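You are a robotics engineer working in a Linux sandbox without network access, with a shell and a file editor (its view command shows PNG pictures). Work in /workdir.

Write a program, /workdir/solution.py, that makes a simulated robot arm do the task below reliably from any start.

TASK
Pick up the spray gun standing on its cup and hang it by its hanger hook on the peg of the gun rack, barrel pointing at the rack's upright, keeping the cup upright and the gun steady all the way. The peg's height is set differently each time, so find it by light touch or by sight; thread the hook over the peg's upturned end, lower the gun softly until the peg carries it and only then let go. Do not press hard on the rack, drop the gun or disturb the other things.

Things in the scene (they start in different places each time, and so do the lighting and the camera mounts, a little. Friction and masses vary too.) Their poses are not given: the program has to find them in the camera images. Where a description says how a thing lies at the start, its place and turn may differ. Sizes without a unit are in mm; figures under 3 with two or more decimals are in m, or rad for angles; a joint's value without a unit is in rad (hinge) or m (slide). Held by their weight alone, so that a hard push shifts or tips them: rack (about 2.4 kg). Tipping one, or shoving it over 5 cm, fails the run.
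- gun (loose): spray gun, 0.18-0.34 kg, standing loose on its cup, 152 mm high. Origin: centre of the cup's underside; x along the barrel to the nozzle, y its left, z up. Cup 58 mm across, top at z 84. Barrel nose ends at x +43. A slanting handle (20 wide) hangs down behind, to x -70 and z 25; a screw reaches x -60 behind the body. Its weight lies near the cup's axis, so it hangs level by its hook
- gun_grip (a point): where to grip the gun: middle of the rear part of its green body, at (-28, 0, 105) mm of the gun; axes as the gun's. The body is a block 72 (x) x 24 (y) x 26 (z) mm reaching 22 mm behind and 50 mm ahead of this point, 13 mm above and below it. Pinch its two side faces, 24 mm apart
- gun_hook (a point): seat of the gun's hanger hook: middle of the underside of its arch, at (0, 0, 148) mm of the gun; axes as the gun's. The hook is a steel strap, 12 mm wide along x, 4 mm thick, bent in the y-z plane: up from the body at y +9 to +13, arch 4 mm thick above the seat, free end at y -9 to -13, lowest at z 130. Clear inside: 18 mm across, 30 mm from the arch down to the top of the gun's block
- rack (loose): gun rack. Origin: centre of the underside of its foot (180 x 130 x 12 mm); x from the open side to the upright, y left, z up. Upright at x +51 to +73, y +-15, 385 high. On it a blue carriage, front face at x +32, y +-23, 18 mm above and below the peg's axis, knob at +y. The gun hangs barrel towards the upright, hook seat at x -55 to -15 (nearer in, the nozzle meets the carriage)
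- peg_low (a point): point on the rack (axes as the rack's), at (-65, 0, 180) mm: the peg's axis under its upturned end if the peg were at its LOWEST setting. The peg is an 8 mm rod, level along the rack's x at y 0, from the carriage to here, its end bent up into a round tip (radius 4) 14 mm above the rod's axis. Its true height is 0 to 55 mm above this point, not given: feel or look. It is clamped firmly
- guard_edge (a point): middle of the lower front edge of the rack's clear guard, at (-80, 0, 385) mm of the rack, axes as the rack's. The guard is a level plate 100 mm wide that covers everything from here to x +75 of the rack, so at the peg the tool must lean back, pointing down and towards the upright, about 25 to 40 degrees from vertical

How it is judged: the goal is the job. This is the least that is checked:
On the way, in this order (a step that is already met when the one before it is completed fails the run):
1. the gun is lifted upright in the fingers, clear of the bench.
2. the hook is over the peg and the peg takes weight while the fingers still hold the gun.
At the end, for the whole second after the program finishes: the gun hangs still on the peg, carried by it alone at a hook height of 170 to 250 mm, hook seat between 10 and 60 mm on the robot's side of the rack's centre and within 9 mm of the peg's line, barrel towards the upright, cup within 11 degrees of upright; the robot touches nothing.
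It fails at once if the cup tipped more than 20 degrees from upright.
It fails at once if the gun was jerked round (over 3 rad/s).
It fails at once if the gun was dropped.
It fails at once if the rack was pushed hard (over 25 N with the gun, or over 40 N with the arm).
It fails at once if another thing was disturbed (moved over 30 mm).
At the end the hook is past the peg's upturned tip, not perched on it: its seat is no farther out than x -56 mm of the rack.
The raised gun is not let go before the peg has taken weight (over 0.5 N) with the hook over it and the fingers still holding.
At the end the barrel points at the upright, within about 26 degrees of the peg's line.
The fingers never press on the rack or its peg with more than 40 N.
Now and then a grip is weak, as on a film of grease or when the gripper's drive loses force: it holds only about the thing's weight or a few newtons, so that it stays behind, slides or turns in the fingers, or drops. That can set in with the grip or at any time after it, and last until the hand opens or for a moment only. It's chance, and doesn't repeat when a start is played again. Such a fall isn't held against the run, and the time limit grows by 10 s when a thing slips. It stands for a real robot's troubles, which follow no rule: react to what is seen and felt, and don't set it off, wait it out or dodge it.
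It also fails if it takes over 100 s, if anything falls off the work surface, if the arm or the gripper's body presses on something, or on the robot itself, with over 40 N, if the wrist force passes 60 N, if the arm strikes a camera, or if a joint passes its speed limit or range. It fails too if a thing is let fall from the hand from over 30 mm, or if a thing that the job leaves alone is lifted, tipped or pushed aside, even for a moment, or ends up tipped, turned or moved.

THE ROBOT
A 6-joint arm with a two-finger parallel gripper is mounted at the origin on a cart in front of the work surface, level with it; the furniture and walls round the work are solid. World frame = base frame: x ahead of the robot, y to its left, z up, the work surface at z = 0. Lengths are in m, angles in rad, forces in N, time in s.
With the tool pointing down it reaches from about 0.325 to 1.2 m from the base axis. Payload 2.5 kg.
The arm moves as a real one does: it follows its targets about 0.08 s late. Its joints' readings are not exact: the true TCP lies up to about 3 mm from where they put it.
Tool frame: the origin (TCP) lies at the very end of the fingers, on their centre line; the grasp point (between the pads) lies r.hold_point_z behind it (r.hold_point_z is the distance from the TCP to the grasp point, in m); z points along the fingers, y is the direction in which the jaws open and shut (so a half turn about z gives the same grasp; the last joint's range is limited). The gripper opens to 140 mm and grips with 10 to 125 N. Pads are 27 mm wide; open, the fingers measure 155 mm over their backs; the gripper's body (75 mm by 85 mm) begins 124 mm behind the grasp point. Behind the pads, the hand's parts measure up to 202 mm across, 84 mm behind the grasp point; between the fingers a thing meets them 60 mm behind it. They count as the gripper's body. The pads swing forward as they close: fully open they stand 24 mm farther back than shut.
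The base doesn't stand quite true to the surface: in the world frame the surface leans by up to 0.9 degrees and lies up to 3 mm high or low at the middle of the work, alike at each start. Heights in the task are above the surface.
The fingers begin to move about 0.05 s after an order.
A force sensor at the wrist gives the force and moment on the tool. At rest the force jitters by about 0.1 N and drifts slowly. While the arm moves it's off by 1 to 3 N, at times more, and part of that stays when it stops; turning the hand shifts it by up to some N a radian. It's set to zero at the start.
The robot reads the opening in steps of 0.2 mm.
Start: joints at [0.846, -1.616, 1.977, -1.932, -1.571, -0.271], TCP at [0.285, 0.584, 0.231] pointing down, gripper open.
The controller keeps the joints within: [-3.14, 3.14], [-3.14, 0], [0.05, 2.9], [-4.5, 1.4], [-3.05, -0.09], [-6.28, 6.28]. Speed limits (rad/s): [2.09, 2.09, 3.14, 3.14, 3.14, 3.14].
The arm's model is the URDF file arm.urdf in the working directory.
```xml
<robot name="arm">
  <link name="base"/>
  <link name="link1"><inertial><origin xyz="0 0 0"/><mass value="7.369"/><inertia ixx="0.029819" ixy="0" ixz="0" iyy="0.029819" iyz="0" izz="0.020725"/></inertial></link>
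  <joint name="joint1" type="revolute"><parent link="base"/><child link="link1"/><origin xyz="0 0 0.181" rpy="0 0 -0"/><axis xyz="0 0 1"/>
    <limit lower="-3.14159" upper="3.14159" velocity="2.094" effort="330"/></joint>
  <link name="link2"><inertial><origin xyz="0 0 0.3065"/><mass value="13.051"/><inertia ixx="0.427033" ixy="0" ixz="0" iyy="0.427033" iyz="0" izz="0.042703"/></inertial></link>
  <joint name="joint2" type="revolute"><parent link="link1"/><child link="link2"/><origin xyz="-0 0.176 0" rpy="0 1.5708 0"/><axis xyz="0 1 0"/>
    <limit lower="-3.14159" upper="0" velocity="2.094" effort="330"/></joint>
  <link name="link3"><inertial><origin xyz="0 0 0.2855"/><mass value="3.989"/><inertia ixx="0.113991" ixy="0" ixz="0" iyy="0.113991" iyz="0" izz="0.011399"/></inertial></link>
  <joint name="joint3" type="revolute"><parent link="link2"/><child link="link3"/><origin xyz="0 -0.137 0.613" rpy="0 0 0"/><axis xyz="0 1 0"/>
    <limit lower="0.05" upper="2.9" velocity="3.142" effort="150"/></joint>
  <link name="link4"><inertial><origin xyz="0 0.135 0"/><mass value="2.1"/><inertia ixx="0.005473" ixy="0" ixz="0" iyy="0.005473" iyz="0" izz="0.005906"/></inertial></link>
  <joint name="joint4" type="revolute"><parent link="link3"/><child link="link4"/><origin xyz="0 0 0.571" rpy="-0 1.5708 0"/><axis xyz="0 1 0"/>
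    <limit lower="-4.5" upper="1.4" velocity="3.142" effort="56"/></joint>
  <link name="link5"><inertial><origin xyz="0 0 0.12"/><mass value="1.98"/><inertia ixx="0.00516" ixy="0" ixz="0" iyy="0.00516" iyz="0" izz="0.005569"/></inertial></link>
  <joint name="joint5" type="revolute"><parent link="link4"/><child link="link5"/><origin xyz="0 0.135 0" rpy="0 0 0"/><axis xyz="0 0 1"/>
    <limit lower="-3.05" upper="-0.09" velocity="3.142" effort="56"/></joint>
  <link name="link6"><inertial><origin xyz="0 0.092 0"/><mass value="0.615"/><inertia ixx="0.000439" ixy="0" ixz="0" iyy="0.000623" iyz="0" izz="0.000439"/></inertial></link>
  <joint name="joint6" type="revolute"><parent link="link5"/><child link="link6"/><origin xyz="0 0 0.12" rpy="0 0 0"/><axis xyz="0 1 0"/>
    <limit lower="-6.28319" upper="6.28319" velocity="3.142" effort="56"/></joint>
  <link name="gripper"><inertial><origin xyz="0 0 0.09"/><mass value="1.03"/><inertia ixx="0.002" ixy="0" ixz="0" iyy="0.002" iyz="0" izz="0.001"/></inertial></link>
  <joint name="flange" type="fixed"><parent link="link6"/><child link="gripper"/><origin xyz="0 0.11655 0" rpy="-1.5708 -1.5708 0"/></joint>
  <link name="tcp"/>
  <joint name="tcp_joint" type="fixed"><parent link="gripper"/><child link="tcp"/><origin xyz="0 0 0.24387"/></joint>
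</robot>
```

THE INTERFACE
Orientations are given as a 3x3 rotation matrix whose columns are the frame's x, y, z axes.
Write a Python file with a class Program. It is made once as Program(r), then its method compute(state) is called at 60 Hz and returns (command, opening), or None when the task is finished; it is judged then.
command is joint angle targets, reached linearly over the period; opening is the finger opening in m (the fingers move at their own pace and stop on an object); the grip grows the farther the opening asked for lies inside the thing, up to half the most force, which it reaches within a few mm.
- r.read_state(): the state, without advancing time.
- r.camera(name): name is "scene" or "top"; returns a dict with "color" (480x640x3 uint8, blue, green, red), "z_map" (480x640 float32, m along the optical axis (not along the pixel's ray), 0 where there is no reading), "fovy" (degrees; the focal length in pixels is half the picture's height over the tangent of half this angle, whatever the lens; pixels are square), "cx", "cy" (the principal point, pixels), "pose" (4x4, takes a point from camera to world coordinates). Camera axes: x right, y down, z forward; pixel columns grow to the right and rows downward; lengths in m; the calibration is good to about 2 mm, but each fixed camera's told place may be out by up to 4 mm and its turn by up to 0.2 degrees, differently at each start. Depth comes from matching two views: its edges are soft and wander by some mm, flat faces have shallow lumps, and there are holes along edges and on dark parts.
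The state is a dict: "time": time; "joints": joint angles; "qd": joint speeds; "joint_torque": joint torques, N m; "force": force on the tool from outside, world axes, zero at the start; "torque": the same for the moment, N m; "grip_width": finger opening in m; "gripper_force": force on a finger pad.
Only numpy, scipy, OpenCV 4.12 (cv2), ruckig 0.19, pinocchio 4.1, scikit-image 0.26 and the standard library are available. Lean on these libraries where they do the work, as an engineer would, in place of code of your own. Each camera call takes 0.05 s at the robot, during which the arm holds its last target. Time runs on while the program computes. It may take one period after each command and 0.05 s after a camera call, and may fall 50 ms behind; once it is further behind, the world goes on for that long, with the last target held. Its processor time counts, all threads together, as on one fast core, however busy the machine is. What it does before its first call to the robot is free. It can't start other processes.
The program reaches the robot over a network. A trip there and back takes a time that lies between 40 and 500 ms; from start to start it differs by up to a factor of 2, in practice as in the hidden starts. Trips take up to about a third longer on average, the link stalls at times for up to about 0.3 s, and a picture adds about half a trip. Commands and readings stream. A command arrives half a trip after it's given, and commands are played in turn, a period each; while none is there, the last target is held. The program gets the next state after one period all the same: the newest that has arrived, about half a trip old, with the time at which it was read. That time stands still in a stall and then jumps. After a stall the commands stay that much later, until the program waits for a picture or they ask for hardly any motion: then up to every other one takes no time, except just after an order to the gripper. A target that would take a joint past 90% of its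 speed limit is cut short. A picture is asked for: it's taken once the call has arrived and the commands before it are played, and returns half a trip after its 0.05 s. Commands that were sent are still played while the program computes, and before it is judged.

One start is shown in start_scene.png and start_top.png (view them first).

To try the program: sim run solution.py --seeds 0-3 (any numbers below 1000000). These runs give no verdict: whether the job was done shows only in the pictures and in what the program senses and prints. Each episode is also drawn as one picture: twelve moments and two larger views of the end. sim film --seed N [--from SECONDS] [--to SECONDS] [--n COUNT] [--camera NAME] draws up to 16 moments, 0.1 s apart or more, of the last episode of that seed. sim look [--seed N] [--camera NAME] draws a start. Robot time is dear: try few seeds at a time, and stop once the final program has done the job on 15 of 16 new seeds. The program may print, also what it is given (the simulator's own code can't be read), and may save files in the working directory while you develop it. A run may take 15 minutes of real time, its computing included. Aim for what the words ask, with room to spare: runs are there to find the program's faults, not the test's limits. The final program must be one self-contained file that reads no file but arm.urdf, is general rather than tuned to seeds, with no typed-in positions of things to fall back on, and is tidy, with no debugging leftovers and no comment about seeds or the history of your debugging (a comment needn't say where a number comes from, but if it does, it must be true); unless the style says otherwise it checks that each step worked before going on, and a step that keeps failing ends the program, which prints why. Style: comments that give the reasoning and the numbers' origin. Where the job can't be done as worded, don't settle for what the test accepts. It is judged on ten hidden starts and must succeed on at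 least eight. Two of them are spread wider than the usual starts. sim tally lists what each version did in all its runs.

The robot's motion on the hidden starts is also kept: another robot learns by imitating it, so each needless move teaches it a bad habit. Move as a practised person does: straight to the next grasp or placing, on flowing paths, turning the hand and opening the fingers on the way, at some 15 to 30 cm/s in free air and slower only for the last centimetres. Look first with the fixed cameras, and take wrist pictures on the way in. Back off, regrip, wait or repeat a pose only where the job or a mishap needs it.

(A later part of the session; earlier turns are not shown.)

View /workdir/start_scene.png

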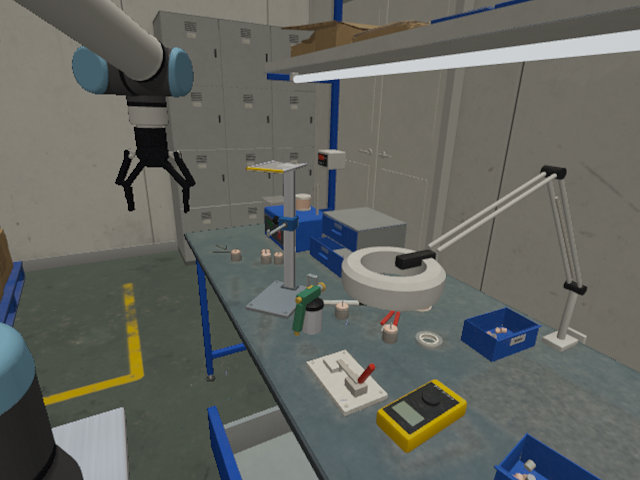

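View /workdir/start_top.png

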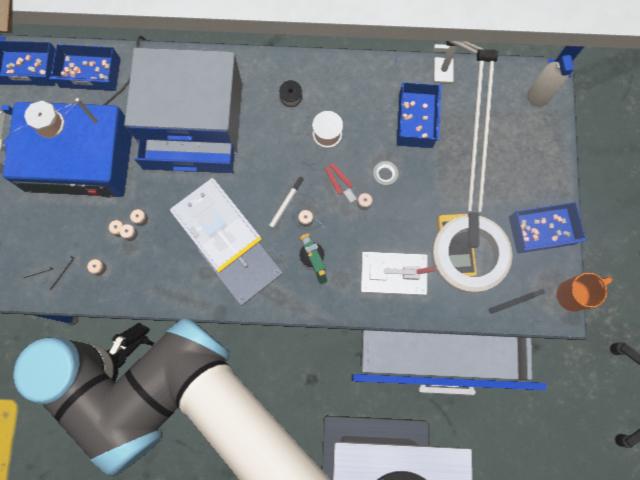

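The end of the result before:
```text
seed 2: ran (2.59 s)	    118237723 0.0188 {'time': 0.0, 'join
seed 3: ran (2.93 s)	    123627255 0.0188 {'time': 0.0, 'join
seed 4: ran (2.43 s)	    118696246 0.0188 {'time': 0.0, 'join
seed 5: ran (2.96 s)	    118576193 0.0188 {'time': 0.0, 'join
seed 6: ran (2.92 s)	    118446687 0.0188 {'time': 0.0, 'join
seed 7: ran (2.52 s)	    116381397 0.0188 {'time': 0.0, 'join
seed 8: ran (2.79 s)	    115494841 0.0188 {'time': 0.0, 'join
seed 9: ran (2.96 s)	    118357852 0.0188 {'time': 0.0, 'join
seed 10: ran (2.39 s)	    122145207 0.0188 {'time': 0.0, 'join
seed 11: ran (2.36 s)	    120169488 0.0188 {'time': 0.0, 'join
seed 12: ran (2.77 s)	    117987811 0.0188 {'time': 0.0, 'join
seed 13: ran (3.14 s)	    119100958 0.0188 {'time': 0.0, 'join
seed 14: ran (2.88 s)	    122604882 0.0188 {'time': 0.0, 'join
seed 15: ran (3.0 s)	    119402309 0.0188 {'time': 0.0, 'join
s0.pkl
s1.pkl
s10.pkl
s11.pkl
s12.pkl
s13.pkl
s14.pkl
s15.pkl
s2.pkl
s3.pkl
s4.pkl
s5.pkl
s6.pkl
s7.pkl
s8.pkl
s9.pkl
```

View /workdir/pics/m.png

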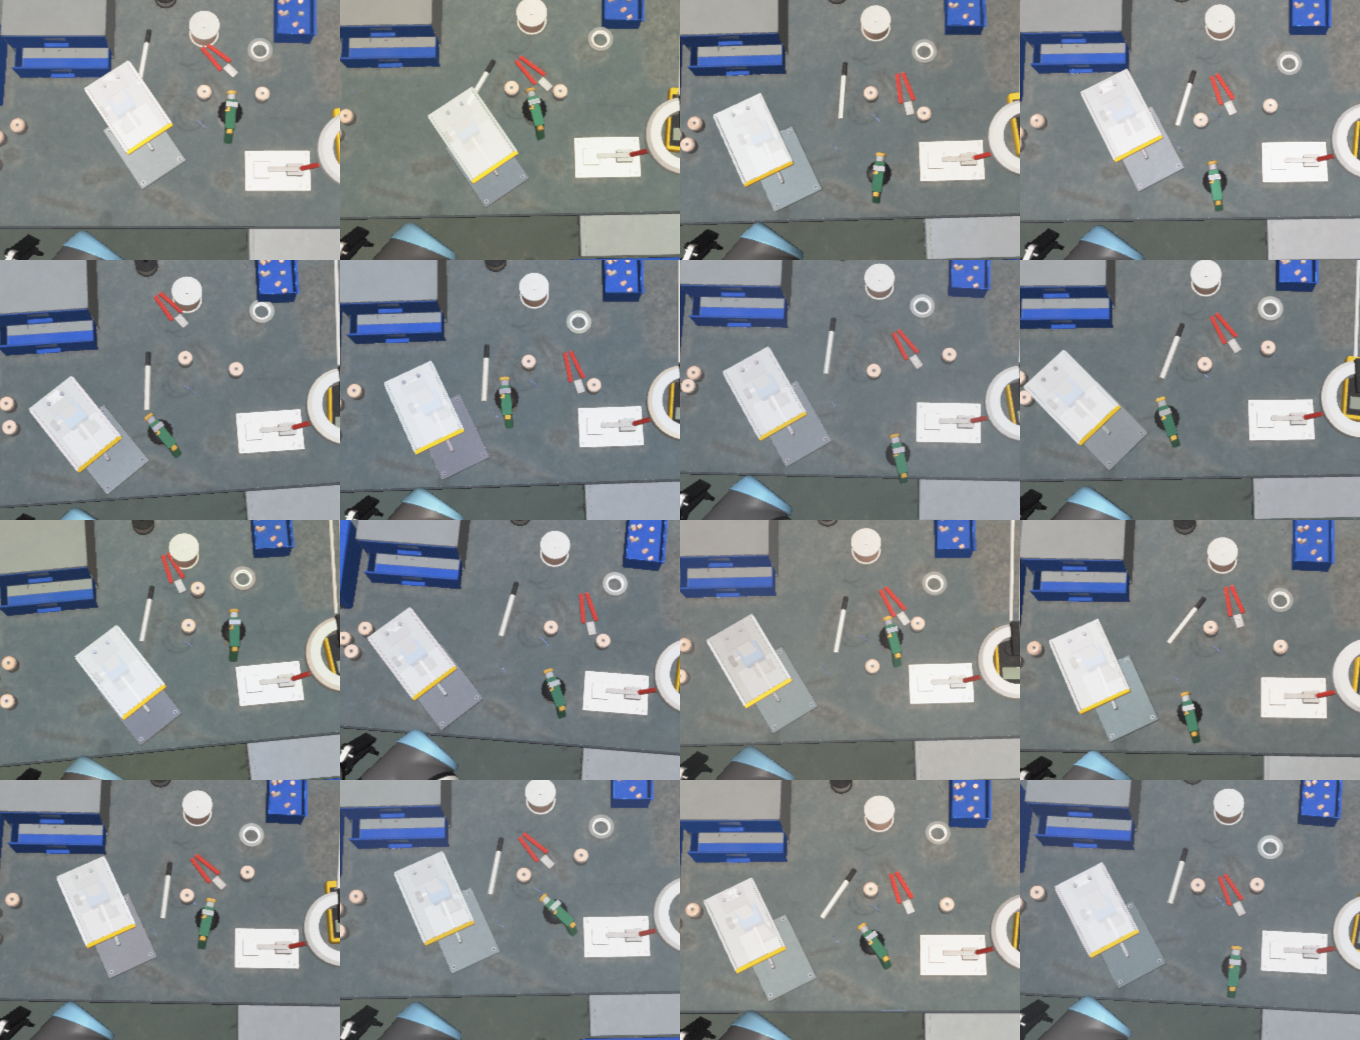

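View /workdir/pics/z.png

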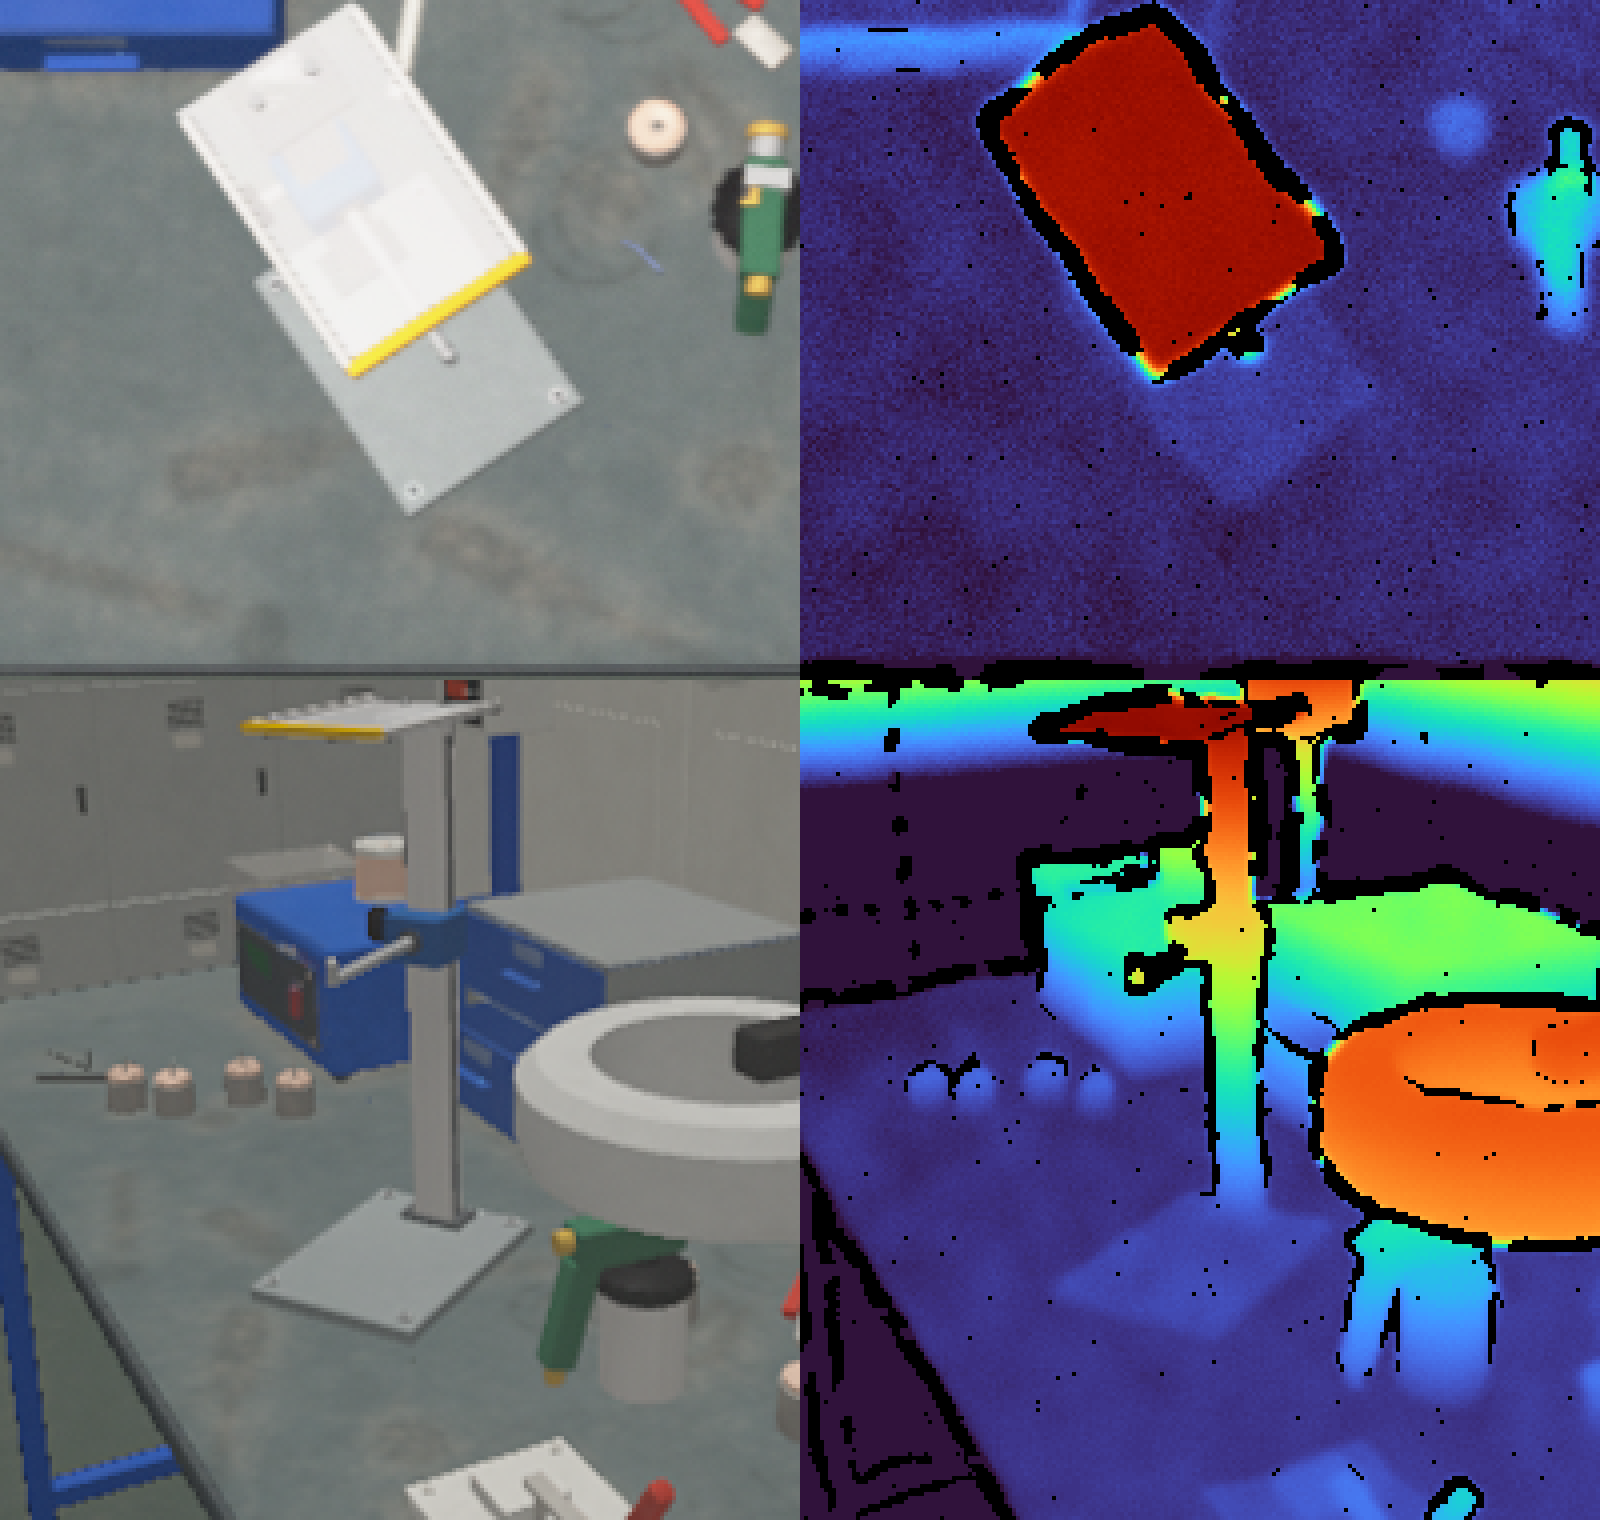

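```bash
cd /workdir; cat > v2.py <<'E'
import pickle,numpy as np,cv2
D=[pickle.load(open(f'data/s{i}.pkl','rb')) for i in range(16)]
def cloud(c):
    f=240/np.tan(np.radians(c['fovy'])/2);v,u=np.mgrid[:480,:640];z=c['z_map']
    return np.stack([(u-c['cx'])/f*z,(v-c['cy'])/f*z,z],-1)@c['pose'][:3,:3].T+c['pose'][:3,3]
def proj(c,p):
    f=240/np.tan(np.radians(c['fovy'])/2);q=(p-c['pose'][:3,3])@c['pose'][:3,:3];return q[:2]/q[2]*f+[c['cx'],c['cy']]
rows=[[],[],[]]
for i,d in enumerate(D):
    out=[]
    for k in('top','scene'):
        c=d[k];P=cloud(c);m=(c['z_map']>0)&(abs(P[...,2])<.02)&(P[...,0]>.45)&(P[...,0]<.9)&(abs(P[...,1]-.2)<.5)
        Q=P[m];A=np.c_[Q[:,:2]-[.55,.3],np.ones(len(Q))];w=np.ones(len(Q),bool)
        for t in (.008,.005,.004,.004):
            s=np.linalg.lstsq(A[w],Q[w,2],rcond=None)[0];w=abs(A@s-Q[:,2])<t
        out+=[np.degrees(s[0]),np.degrees(s[1]),s[2]*1e3]
    c=d['top'];P=cloud(c);hsv=cv2.cvtColor(c['color'],cv2.COLOR_BGR2HSV)
    g=(hsv[...,0]>60)&(hsv[...,0]<85)&(hsv[...,1]>90)&(P[...,2]>.08)&(P[...,2]<.16)&(c['z_map']>0)
    G=np.median(P[g],0)
    y=(hsv[...,0]>20)&(hsv[...,0]<35)&(hsv[...,1]>120)
    m=(abs(P[...,2]-.39)<.01)&(P[...,0]>.4)&(P[...,1]>.2)&(P[...,0]<.8);R=np.median(P[m],0)
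    m=(abs(P[...,2]-.32)<.06)&(P[...,0]>.4)&(abs(P[...,1])<.15)&(P[...,0]<.62);L=P[m]
    print(i,np.round(out,2),g.sum(),G.round(3),R.round(3),'lamp',L.min(0).round(2),L.max(0).round(2))
    if i in(2,3,6,7,13):
        for r,(k,p) in zip(rows,(('top',G),('scene',G-[0,0,.035]),('scene',R-[0,0,.18]))):
            u,v=proj(d[k],p).astype(int);r.append(cv2.resize(d[k]['color'][v-38:v+38,u-32:u+32],None,fx=6,fy=6,interpolation=cv2.INTER_CUBIC))
cv2.imwrite('pics/z.png',cv2.convertScaleAbs(np.vstack([np.hstack(r) for r in rows]),alpha=1.3))
E
python3 v2.py
```

View /workdir/pics/z.png

```text
0 [ 0.58 -0.62 -3.03  0.35 -0.53  3.3 ] 169 [0.664 0.151 0.113] [0.615 0.36  0.387] lamp [ 0.48 -0.15  0.26] [ 0.62 -0.01  0.33]
1 [ 0.47 -0.55  1.59  0.53 -0.53 -2.23] 193 [0.637 0.208 0.118] [0.538 0.332 0.389] lamp [ 0.47 -0.15  0.26] [ 0.62 -0.01  0.33]
2 [ 0.54 -0.41 -2.6   0.55 -0.48 -1.55] 162 [0.5   0.215 0.11 ] [0.544 0.453 0.385] lamp [ 0.48 -0.15  0.26] [ 0.62 -0.02  0.33]
3 [ 0.29 -0.88 -7.46  0.55 -0.83 -5.02] 173 [0.481 0.222 0.11 ] [0.591 0.397 0.383] lamp [ 0.48 -0.15  0.26] [ 0.62 -0.02  0.33]
4 [ 0.31 -0.63 -3.1   0.32 -0.81 -2.55] 188 [0.539 0.286 0.112] [0.533 0.439 0.383] lamp [ 0.47 -0.15  0.26] [ 0.62 -0.01  0.33]
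5 [ 0.34 -0.67 -4.36  0.3  -0.8  -4.37] 162 [0.601 0.286 0.11 ] [0.54  0.435 0.383] lamp [ 0.47 -0.15  0.26] [ 0.62 -0.01  0.33]
6 [ 0.38 -0.73 -1.7   0.59 -0.63  2.37] 118 [0.444 0.151 0.113] [0.537 0.423 0.385] lamp [ 0.47 -0.15  0.26] [ 0.62 -0.01  0.33]
7 [ 0.64 -0.64  1.18  0.43 -0.7  -4.35] 184 [0.529 0.3   0.114] [0.539 0.467 0.386] lamp [ 0.47 -0.15  0.26] [ 0.62 -0.01  0.34]
8 [ 0.4  -0.76 -5.68  0.48 -0.77 -0.41] 161 [0.656 0.11  0.114] [0.537 0.356 0.384] lamp [ 0.47 -0.15  0.26] [ 0.62 -0.02  0.33]
9 [ 0.5  -0.65 -4.75  0.53 -0.53  0.35] 197 [0.524 0.179 0.113] [0.536 0.469 0.384] lamp [ 0.48 -0.15  0.26] [ 0.62 -0.01  0.33]
10 [ 0.44 -0.43 -0.1   0.54 -0.62  1.12] 116 [0.636 0.152 0.115] [0.545 0.444 0.386] lamp [ 0.48 -0.15  0.26] [ 0.62 -0.01  0.33]
11 [ 0.4  -0.67 -5.91  0.32 -0.71 -2.6 ] 192 [0.477 0.275 0.108] [0.544 0.456 0.383] lamp [ 0.47 -0.15  0.26] [ 0.62 -0.01  0.33]
12 [ 0.61 -0.54  1.67  0.5  -0.8  -5.69] 180 [0.588 0.19  0.116] [0.574 0.405 0.388] lamp [ 0.47 -0.15  0.26] [ 0.62 -0.01  0.33]
13 [ 0.76 -0.49  5.33  0.5  -0.67  0.7 ] 174 [0.595 0.165 0.121] [0.578 0.417 0.39 ] lamp [ 0.48 -0.15  0.26] [ 0.62 -0.01  0.34]
14 [ 0.39 -0.75 -2.19  0.5  -0.63  0.73] 164 [0.552 0.218 0.111] [0.541 0.467 0.385] lamp [ 0.47 -0.15  0.26] [ 0.62 -0.01  0.33]
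15 [ 0.18 -0.61 -3.76  0.49 -0.61 -4.22] 137 [0.477 0.179 0.112] [0.546 0.446 0.384] lamp [ 0.48 -0.15  0.26] [ 0.62 -0.01  0.33]
```

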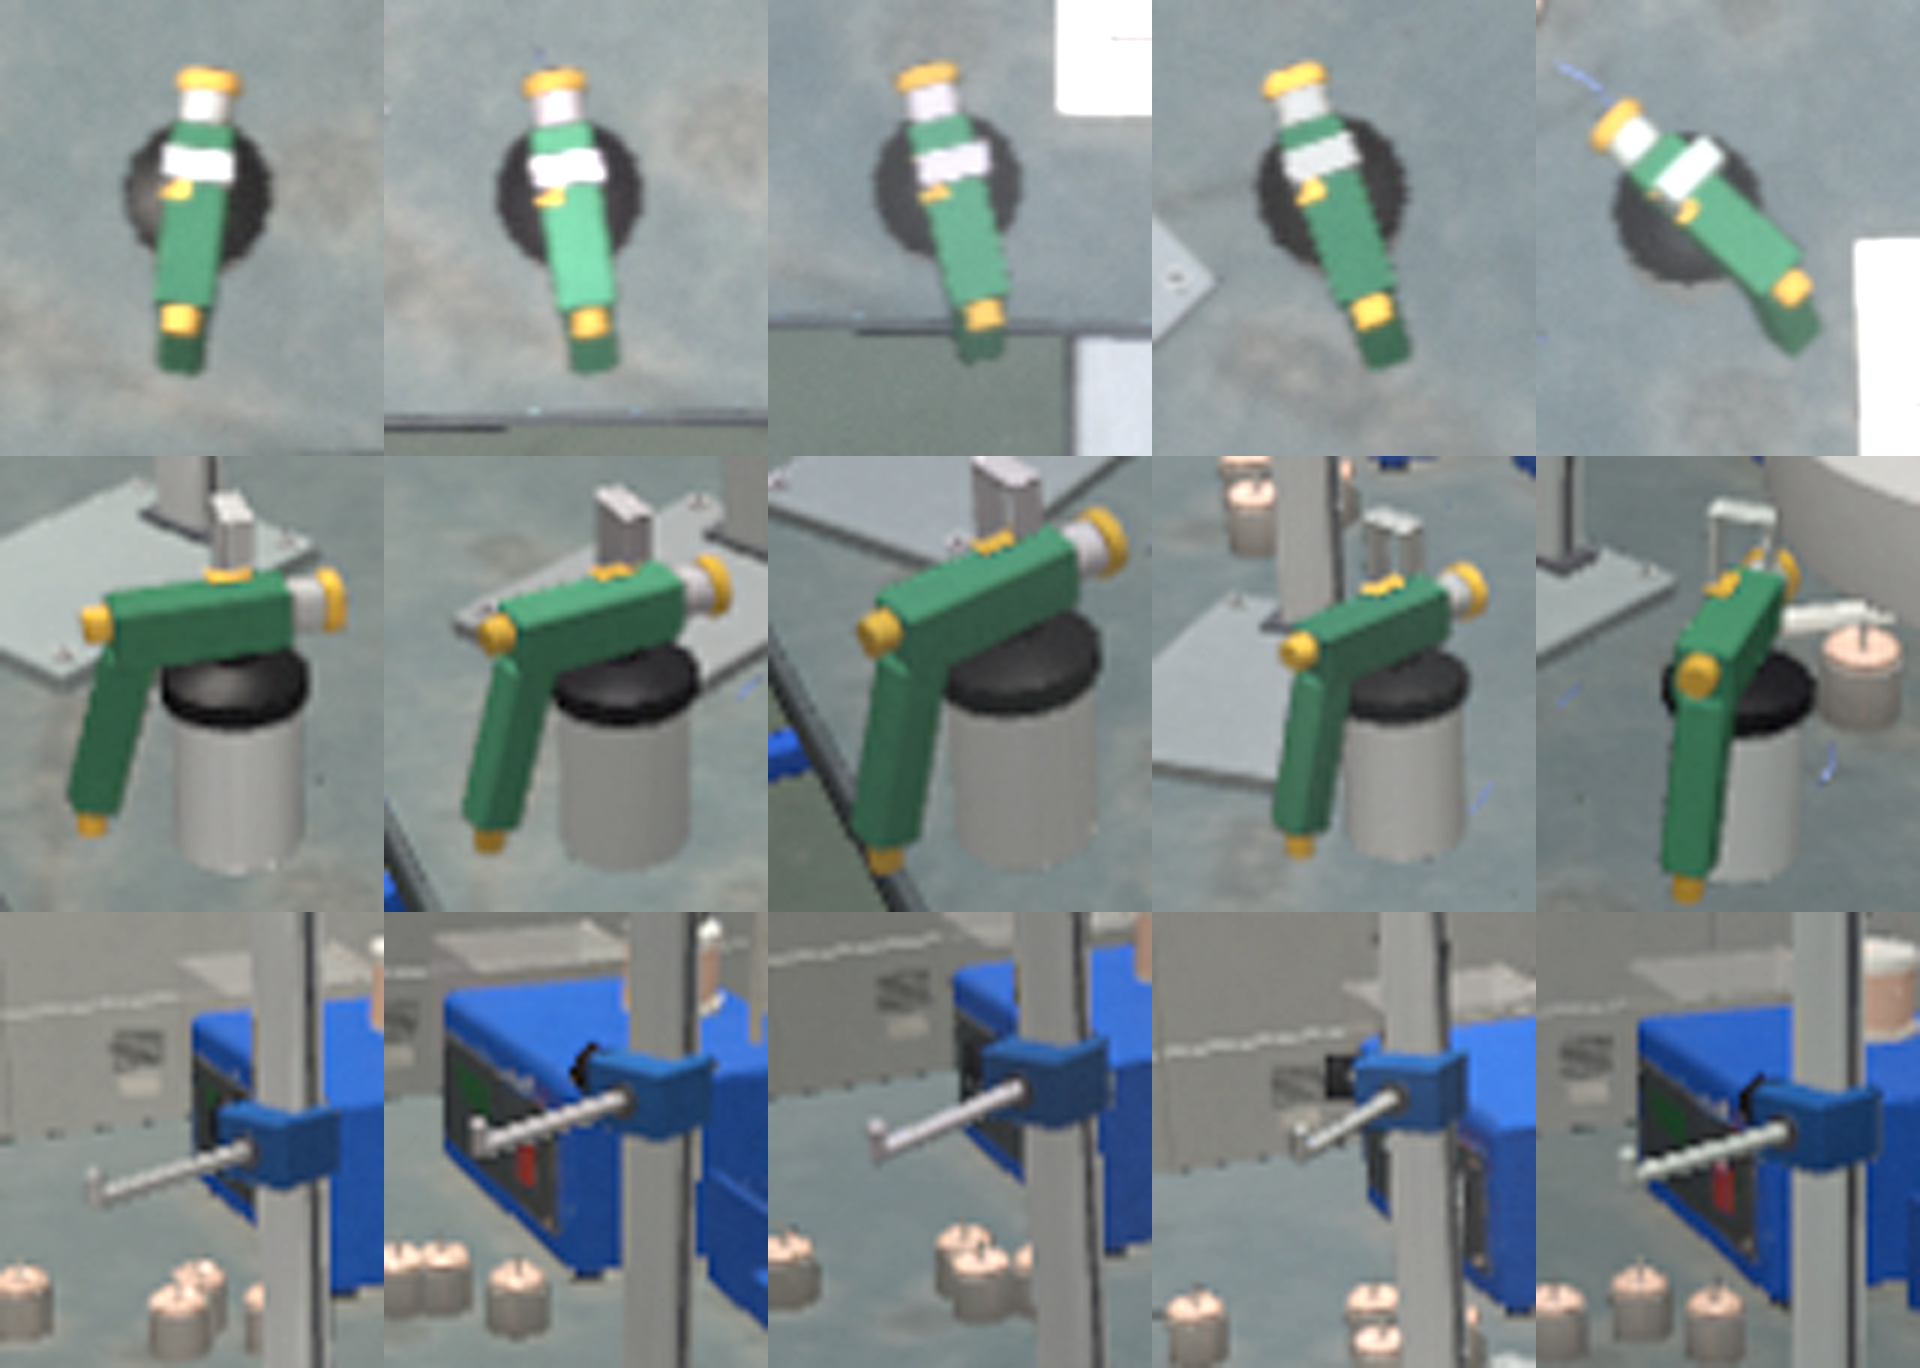

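```bash
cd /workdir; cat > vis.py <<'E'
import cv2
import numpy as np
from scipy.optimize import least_squares
from scipy.spatial.transform import Rotation

MM = 1e-3


class Failure(Exception):
    """A step could not be done; the text says why."""


# ---------------------------------------------------------------- poses

def pose(xyz=(0, 0, 0), rotvec=(0, 0, 0)):
    T = np.eye(4)
    T[:3, :3] = cv2.Rodrigues(np.array(rotvec, float))[0]
    T[:3, 3] = xyz
    return T


def apply(T, points):
    return np.asarray(points) @ T[:3, :3].T + T[:3, 3]


def rotvec_of(T):
    return Rotation.from_matrix(T[:3, :3]).as_rotvec()


inv = np.linalg.inv


# ---------------------------------------------------------------- shapes

class Prism:
    """A convex polygon (mm, anticlockwise about `axis`) drawn out along that axis.

    Holds its faces, for visibility, and points along its edges, for matching.
    """

    def __init__(self, polygon, axis, low, high, is_round=False):
        polygon = np.array(polygon, float)
        n = len(polygon)

        def lift(flat, level):
            return np.roll(np.c_[np.full(len(flat), level), flat], axis, axis=1)

        side = np.roll(polygon, -1, 0) - polygon
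        outward = np.c_[side[:, 1], -side[:, 0]] / np.linalg.norm(side, axis=1)[:, None]
        bottom, top = lift(polygon, low) * MM, lift(polygon, high) * MM
        self.normals = np.vstack([lift(outward, 0), -np.eye(3)[axis], np.eye(3)[axis]])
        self.offsets = (self.normals * np.vstack([bottom, bottom[0], top[0]])).sum(1)
        rows = []
        for i in range(n):
            j = (i + 1) % n
            for a, b, faces, smooth in ((bottom[i], bottom[j], (i, n), False),
                                        (top[i], top[j], (i, n + 1), False),
                                        (bottom[j], top[j], (i, j), is_round)):
                length = np.linalg.norm(b - a)
                count = int(np.clip(round(length / (4 * MM)), 1, 25))  # 4 mm is about 1.5 pixels
                rows += [(a + (b - a) * (k + 0.5) / count, (b - a) / length, faces, smooth)
                         for k in range(count)]
        self.points, self.tangents, self.faces, self.smooth = map(np.array, zip(*rows))

    def edges_seen_from(self, eye):
        front = (self.normals @ eye > self.offsets)[self.faces].sum(1)
        keep = (front == 1) | ((front == 2) & ~self.smooth)
        return self.points[keep], self.tangents[keep]

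    def hides(self, eye, points):
        """Does the sight line from each point to the eye run through this prism?"""
        gap = self.offsets - 0.3 * MM - points @ self.normals.T  # shrunk: its own edges stay seen
        rate = (eye - points) @ self.normals.T + 1e-12
        enter = np.where(rate < 0, gap / rate, 0).max(1)
        leave = np.where(rate > 0, gap / rate, 1).min(1)
        return enter < leave


def box(x, y, z):
    return Prism([(x[0], y[0]), (x[1], y[0]), (x[1], y[1]), (x[0], y[1])], 2, *z)


def cylinder(axis, centre, radius, low, high):
    turn = np.linspace(0, 2 * np.pi, 24 if radius > 20 else 10, endpoint=False)
    return Prism(centre + radius * np.c_[np.cos(turn), np.sin(turn)], axis, low, high, True)


GUN = [box((-50, 22), (-12, 12), (92, 118)),                              # body
       cylinder(2, (0, 0), 28, 0, 76),                                    # cup
       cylinder(2, (0, 0), 29, 76, 84),                                   # its lid
       Prism([(25, -52), (30, -70), (97, -52), (92, -34)][::-1], 1, -10, 10),   # handle, as (z, x)
       cylinder(0, (0, 105), 10, 22, 36),                                 # barrel
       cylinder(0, (0, 105), 12, 36, 43),                                 # air cap
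       cylinder(0, (0, 107), 7, -60, -50),                                # screw
       box((-6, 6), (-13, 13), (148, 152)),                               # hook: arch
       box((-6, 6), (9, 13), (118, 148)),                                 # ... stem
       box((-6, 6), (-13, -9), (130, 148))]                               # ... free end
RACK = [box((-90, 90), (-65, 65), (0, 12)),                               # foot
        box((51, 73), (-15, 15), (12, 385)),                              # upright
        box((-80, 75), (-50, 50), (385, 389))]                            # guard
PEG = [box((32, 80), (-23, 23), (-18, 18)),
       cylinder(0, (0, 0), 4, -65, 32),
       cylinder(2, (-65, 0), 4, 0, 14)]


# ---------------------------------------------------------------- pictures

class View:
    """One picture with its camera's geometry."""

    def __init__(self, shot, camera_pose=None):
        self.colour = shot["color"].astype(np.float32)
        self.depth = shot["z_map"]
        self.focal = self.depth.shape[0] / 2 / np.tan(np.radians(shot["fovy"]) / 2)
        self.centre = np.array([shot["cx"], shot["cy"]])
        self.pose = np.array(shot["pose"] if camera_pose is None else camera_pose)

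    def project(self, points, frame):
        """Pixels and depths of points given in `frame`."""
        p = apply(inv(self.pose) @ frame, points)
        return p[:, :2] / p[:, 2:] * self.focal + self.centre, p[:, 2]

    def rays(self, u, v):
        return np.c_[(np.c_[u, v] - self.centre) / self.focal, np.ones(len(u))]

    def cloud(self, mask):
        v, u = np.nonzero(mask & (self.depth > 0))
        return apply(self.pose, self.rays(u, v) * self.depth[v, u, None])

    def on_level(self, u, v, frame, height):
        """Where the pixels' rays meet the level z = height of `frame`, as (x, y) in it."""
        T = inv(frame) @ self.pose
        rays = self.rays(u, v) @ T[:3, :3].T
        return T[:2, 3] + rays[:, :2] * (height - T[2, 3]) / rays[:, 2:]

    def mask(self, hue, saturation):
        hsv = cv2.cvtColor(self.colour.astype(np.uint8), cv2.COLOR_BGR2HSV)
        return cv2.inRange(hsv, (hue[0], saturation, 35), (hue[1], 255, 255)) > 0

    def sample(self, pixels):
        return cv2.remap(self.colour, pixels.astype(np.float32), None, cv2.INTER_LINEAR)

    def depth_at(self, pixels):
        u, v = np.clip(np.round(pixels).astype(int), 0, np.array(self.depth.shape[::-1]) - 1).T
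        return self.depth[v, u]

    def outline(self, shapes, frame, others=()):
        """Points and tangents of the shapes' edges that this camera can see."""
        eye = (inv(frame) @ self.pose)[:3, 3]
        points, tangents = map(np.vstack, zip(*(s.edges_seen_from(eye) for s in shapes)))
        pixels, z = self.project(points, frame)
        measured = self.depth_at(pixels)
        seen = (measured == 0) | (measured > z - 0.04)  # anything 4 cm nearer is in the way
        for blockers, place in ((shapes, frame), *others):
            local = apply(inv(place) @ frame, points)
            for s in blockers:
                seen &= ~s.hides((inv(place) @ self.pose)[:3, 3], local)
        return points[seen], tangents[seen]

    def match(self, points, tangents, frame, reach):
        """Find the colour step nearest to each edge point, searching `reach` pixels across the edge.

        Returns the points that have one, their normals in the picture, the step's place along
        the normal and a weight.
        """
        pixels = self.project(points, frame)[0]
        along = self.project(points + MM * tangents, frame)[0] - pixels
        along /= np.linalg.norm(along, axis=1)[:, None] + 1e-9
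        normals = along[:, ::-1] * [1, -1]
        steps = np.arange(-reach - 1, reach + 1.01, 0.5)
        line = pixels[:, None] + steps[:, None] * normals[:, None]
        profile = sum(self.sample(line + k * along[:, None]) for k in (-0.8, 0, 0.8)) / 3
        slope = np.linalg.norm(profile[:, 2:] - profile[:, :-2], axis=2)
        left, mid, right = slope[:, :-2], slope[:, 1:-1], slope[:, 2:]
        steps = steps[2:-2]
        peak = (mid >= left) & (mid > right) & (mid > 8)
        score = peak * np.minimum(mid, 40) * np.exp(-0.5 * (steps / (0.6 * reach)) ** 2)
        i = np.flatnonzero(score.max(1) > 0)
        k = score[i].argmax(1)
        a, b, c = left[i, k], mid[i, k], right[i, k]
        shift = steps[k] + 0.25 * (a - c) / (a - 2 * b + c)  # vertex of the parabola
        return (points[i], normals[i], (pixels[i] * normals[i]).sum(1) + shift,
                np.sqrt(np.minimum(b, 40) / 40))


def fit_edges(layout, x0, spread, reaches=(4, 3, 2, 1.5)):
    """Adjust parameters until the shapes' edges lie on the pictures' colour steps.

    layout(x) lists (view, shapes, frame, other shapes in the way). `spread` says how far each
    parameter may be from x0. Returns the parameters and, for each entry of the layout, the share
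    of its edge points that ended within 0.7 pixels of a step.
    """
    x0, spread = np.array(x0, float), np.array(spread, float)
    scaled = np.zeros(len(x0))
    for turn, reach in enumerate(reaches):
        items = layout(x0 + scaled * spread)
        if turn % 2 == 0:
            outlines = [view.outline(*rest) for view, *rest in items]
        matches = [view.match(*outline, frame, reach)
                   for (view, _, frame, _), outline in zip(items, outlines)]

        def misses(s):
            return [(view.project(points, frame)[0] * normals).sum(1) - place
                    for (view, _, frame, _), (points, normals, place, _) in zip(layout(x0 + s * spread), matches)]

        weights = np.concatenate([m[3] for m in matches])
        scaled = least_squares(lambda s: np.r_[np.concatenate(misses(s)) * weights, 0.3 * s], scaled,
                               loss="soft_l1", f_scale=0.15 * reach, max_nfev=4).x
    shares = [(abs(e) < 0.7).sum() / max(len(o[0]), 1) for e, o in zip(misses(scaled), outlines)]
    return x0 + scaled * spread, shares


def blobs(mask, least):
    count, labels, stats, _ = cv2.connectedComponentsWithStats(mask.astype(np.uint8))
    for i in range(1, count):
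        if stats[i, cv2.CC_STAT_AREA] >= least:
            u, v, w, h = stats[i, :4]
            rows, cols = np.nonzero(labels[v:v + h, u:u + w] == i)
            yield cols + u, rows + v


def long_axis(xy):
    """Middle, direction and length of a strip of points."""
    mean = xy.mean(0)
    axis = np.linalg.eigh(np.cov(xy.T))[1][:, 1]
    along = (xy - mean) @ axis
    return mean + axis * (along.max() + along.min()) / 2, axis, np.ptp(along)


def find_surface(view):
    """The work surface as this camera sees it: z = a x + b y + c."""
    grid = np.zeros(view.depth.shape, bool)
    grid[::3, ::3] = True
    p = view.cloud(grid)
    p = p[(abs(p[:, 2]) < 0.025) & (p[:, 0] > 0.35) & (np.hypot(p[:, 0], p[:, 1]) < 1.1)]
    A = np.c_[p[:, :2], np.ones(len(p))]
    flat = np.ones(len(p), bool)
    for band in (8 * MM, 5 * MM, 4 * MM, 4 * MM):
        plane = np.linalg.lstsq(A[flat], p[flat, 2], rcond=None)[0]
        flat = abs(A @ plane - p[:, 2]) < band
    return plane


def plane_frame(plane):
    return pose((0, 0, plane[2]), (plane[1], -plane[0], 0))


def upright(surface, x, y, yaw):
    return surface @ pose((x, y, 0), (0, 0, yaw))


def spot_rack(top, surface):
    """Rough (x, y, yaw) of the rack: a 100 mm yellow strip with a plate at guard height behind it."""
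    for u, v in blobs(top.mask((20, 35), 110), 40):
        middle, axis, length = long_axis(top.on_level(u, v, surface, 389 * MM))
        if not 85 * MM < length < 115 * MM:
            continue
        for inward in (np.array([axis[1], -axis[0]]), np.array([-axis[1], axis[0]])):
            guess = (*(middle + 78 * MM * inward), np.arctan2(inward[1], inward[0]))
            probes = [(x * MM, y * MM, 389 * MM) for x in (-50, 0, 50) for y in (-30, 0, 30)]
            pixels, z = top.project(probes, upright(surface, *guess))
            if np.mean(abs(top.depth_at(pixels) - z) < 0.02) > 0.6:
                return guess
    raise Failure("the rack's guard is not to be seen from above")


def spot_peg(scene, rack):
    """Rough height of the peg: the middle of the blue points round the upright."""
    p = apply(inv(rack), scene.cloud(scene.mask((95, 120), 120))) / MM
    z = p[(abs(p[:, 0] - 56) < 45) & (abs(p[:, 1]) < 45) & (p[:, 2] > 140) & (p[:, 2] < 280), 2]
    if len(z) < 30:
        raise Failure("the rack's blue carriage is not to be seen")
    return np.median(z) * MM


def spot_gun(top, surface):
    """Rough (x, y, yaw) of the standing gun: a green strip at body height over a black lid."""
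    green = cv2.morphologyEx(top.mask((62, 85), 85).astype(np.uint8), cv2.MORPH_CLOSE, np.ones((9, 9)))
    for u, v in blobs(green, 120):
        seen = top.depth[v, u] > 0
        heights = apply(inv(surface) @ top.pose, top.rays(u, v) * top.depth[v, u, None])[seen, 2]
        middle, axis, length = long_axis(top.on_level(u, v, surface, 112 * MM))
        if len(heights) < 30 or abs(np.median(heights) - 0.112) > 0.02 or not 0.06 < length < 0.12:
            continue
        # Green runs from the handle's end (x -70) to the body's front (+22), so its middle lies
        # 24 mm behind the cup's axis. The right way round, the lid shows dark on both sides.
        guesses = [(*(middle + 24 * MM * d), np.arctan2(d[1], d[0])) for d in (axis, -axis)]
        lid = [(x * MM, y * MM, 84 * MM) for x in (-10, 0, 10) for y in (-22, 22)]
        return min(guesses, key=lambda g: top.sample(top.project(lid, upright(surface, *g))[0][None]).mean())
    raise Failure("the gun is not to be seen standing on its cup")


def survey(shots):
    views = [View(s) for s in shots]
    planes = [find_surface(v) for v in views]
    surface = plane_frame(np.mean(planes, 0))
    for view, plane in zip(views, planes):
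        view.pose = surface @ inv(plane_frame(plane)) @ view.pose
    top, scene = views
    rack, gun = spot_rack(top, surface), spot_gun(top, surface)
    x, s = fit_edges(lambda x: [(top, RACK, upright(surface, *x[:3]), ()), (top, GUN, upright(surface, *x[3:]), ())],
                     rack + gun, [0.01, 0.01, 0.1] * 2, (3, 2))
    pivot = upright(surface, *x[:3])
    rack, gun = x[:3], x[3:]
    def skew(x):
        return pivot @ pose(x[:3], (0, 0, x[3])) @ inv(pivot)
    e, s = fit_edges(lambda x: [(scene, RACK, skew(x) @ pivot, ()), (scene, GUN, skew(x) @ upright(surface, *gun), ())],
                     [0] * 4, [5 * MM, 5 * MM, 2 * MM, 0.003], (6, 4))
    h = spot_peg(scene, skew(e) @ pivot)
    def layout(x):
        R, G = upright(surface, *x[:3]), upright(surface, *x[3:6])
        P = R @ pose((0, 0, x[6]))
        S = skew(e + x[7:])
        return [(top, RACK, R, ()), (top, GUN, G, ()), (top, PEG, P, [(RACK, R)]),
                (scene, RACK, S @ R, [(PEG, S @ P), (GUN, S @ G)]), (scene, GUN, S @ G, ()), (scene, PEG, S @ P, [(RACK, S @ R)])]
    x, s = fit_edges(layout, [*rack, *gun, h, 0, 0, 0, 0], [0.01, 0.01, 0.1] * 2 + [0.01, 5 * MM, 5 * MM, 2 * MM, 0.003], (2.5, 2, 1.5))
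    return x, s, e + x[7:], h, layout(x)
E
cat > t1.py <<'E'
import pickle,time,sys
from vis import *
def draw(items,crop,S=7):
    view=items[0][0]
    c=view.project(np.array([crop[0]]),crop[1])[0][0].astype(int);w,h=crop[2]
    im=cv2.resize(cv2.getRectSubPix(view.colour,(2*w+1,2*h+1),tuple(map(float,c))),None,fx=S,fy=S,interpolation=cv2.INTER_CUBIC)*1.25
    im=np.clip(im,0,255).astype('u1')
    for v,sh,fr,ot in items:
        p,t=v.outline(sh,fr,ot)
        for q in v.project(p,fr)[0]:
            cv2.circle(im,tuple(((q-c+[w,h]+.5)*S-.5).round().astype(int).tolist()),1,(0,0,255),-1)
    return im
if __name__=='__main__':
  rows=[]
  np.set_printoptions(suppress=True,linewidth=200)
  for i in range(16):
    d=pickle.load(open(f'data/s{i}.pkl','rb'));t=time.process_time()
    x,s,e,h,L=survey([d['top'],d['scene']])
    print(i,(x[:7]*1e3).round(1),np.round(s,2),(e*1e3).round(1),round((h-x[6])*1e3,1),round(time.process_time()-t,2))
    if i in (2,6,13):
        rows.append(np.hstack([draw(L[:3],((-.01,0,.1),L[1][2],(20,38))),draw(L[3:],((-.01,0,.08),L[4][2],(30,38))),draw(L[3:],((0,0,.03),L[5][2],(35,38))),draw(L[:3],((-.02,0,.1),L[2][2],(50,38)))]))
  cv2.imwrite('pics/z.png',np.vstack(rows))
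E
OMP_NUM_THREADS=1 python3 t1.py
```

View /workdir/pics/z.png

```text
0 [623.1 360.4 597.1 688.8 148.5 -73.4 234.7] [0.84 0.76 0.31 0.59 0.34 0.66] [-12.4  -4.3   3.2 -16.5] 1.5 0.22
1 [544.2 331.  589.3 660.1 212.8 237.2 212. ] [0.81 0.74 0.55 0.59 0.44 0.55] [ -4.3  -9.6   2.5 -16.1] 3.2 0.2
2 [ 552.6  453.7  425.9  523.1  213.8 -144.9  198.5] [0.93 0.79 0.5  0.64 0.51 0.62] [-8.  -1.2  1.5 -7. ] 0.8 0.2
3 [595.9 399.5 476.5 501.9 224.  142.  221.3] [0.88 0.8  0.44 0.5  0.53 0.62] [-8.4 -3.4  6.3  1.8] 1.2 0.2
4 [537.5 438.7 621.7 558.2 298.6 615.6 234.6] [0.91 0.81 0.56 0.5  0.52 0.63] [-11.7  -8.2   5.1   2.8] 0.3 0.19
5 [546.3 431.2 420.6 624.  286.4  63.6 184.7] [0.88 0.78 0.83 0.62 0.54 0.61] [-6.1 -2.5  4.6 -8.4] -0.1 0.2
6 [546.7 422.3 556.7 473.9 157.2 234.6 218.3] [0.85 0.52 0.7  0.56 0.39 0.61] [ -9.4  -6.4   6.5 -19.3] 1.3 0.2
7 [545.7 465.  779.2 551.9 306.4 330.8 225.5] [0.82 0.78 0.7  0.64 0.48 0.62] [ -9.8  -8.3   8.1 -13. ] 0.0 0.2
8 [543.  355.7 580.4 676.6 107.5 -87.  202.2] [0.79 0.48 0.85 0.59 0.5  0.56] [-8.3 -9.3  5.3 -8.5] 3.2 0.19
9 [542.7 469.1 747.7 546.  187.5 426.  199.5] [0.85 0.7  0.8  0.65 0.5  0.65] [-12.    2.2   3.2  -3.8] 0.7 0.2
10 [551.7 443.  530.7 668.7 156.3 179.  216.6] [0.75 0.46 0.44 0.69 0.32 0.65] [ -0.5  -1.9   1.3 -19.1] 3.4 0.19
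11 [543.3 457.  461.1 499.3 280.2 250.7 234.4] [0.85 0.81 0.59 0.61 0.46 0.66] [-0.4 -2.4  1.1 -2.3] 1.0 0.2
12 [ 582.7  404.6  449.7  612.8  184.2 -200.3  237.1] [0.81 0.76 0.69 0.65 0.49 0.35] [-13.2 -13.8   8.3 -10.2] 1.8 0.2
13 [586.9 413.8 416.5 619.3 186.7 777.6 214.6] [0.78 0.31 0.56 0.63 0.52 0.68] [-10.7  -3.2   2.  -12.3] 1.5 0.19
14 [548.4 466.1 472.6 571.9 232.3 624.6 230.7] [0.83 0.66 0.56 0.71 0.52 0.68] [-3.6 -5.3  0.7 -3.3] 2.6 0.21
15 [554.  446.9 560.3 509.5 177.9 -47.9 184.1] [0.85 0.52 0.75 0.7  0.54 0.57] [ -4.7  -4.2   1.6 -30.4] 1.3 0.2
```

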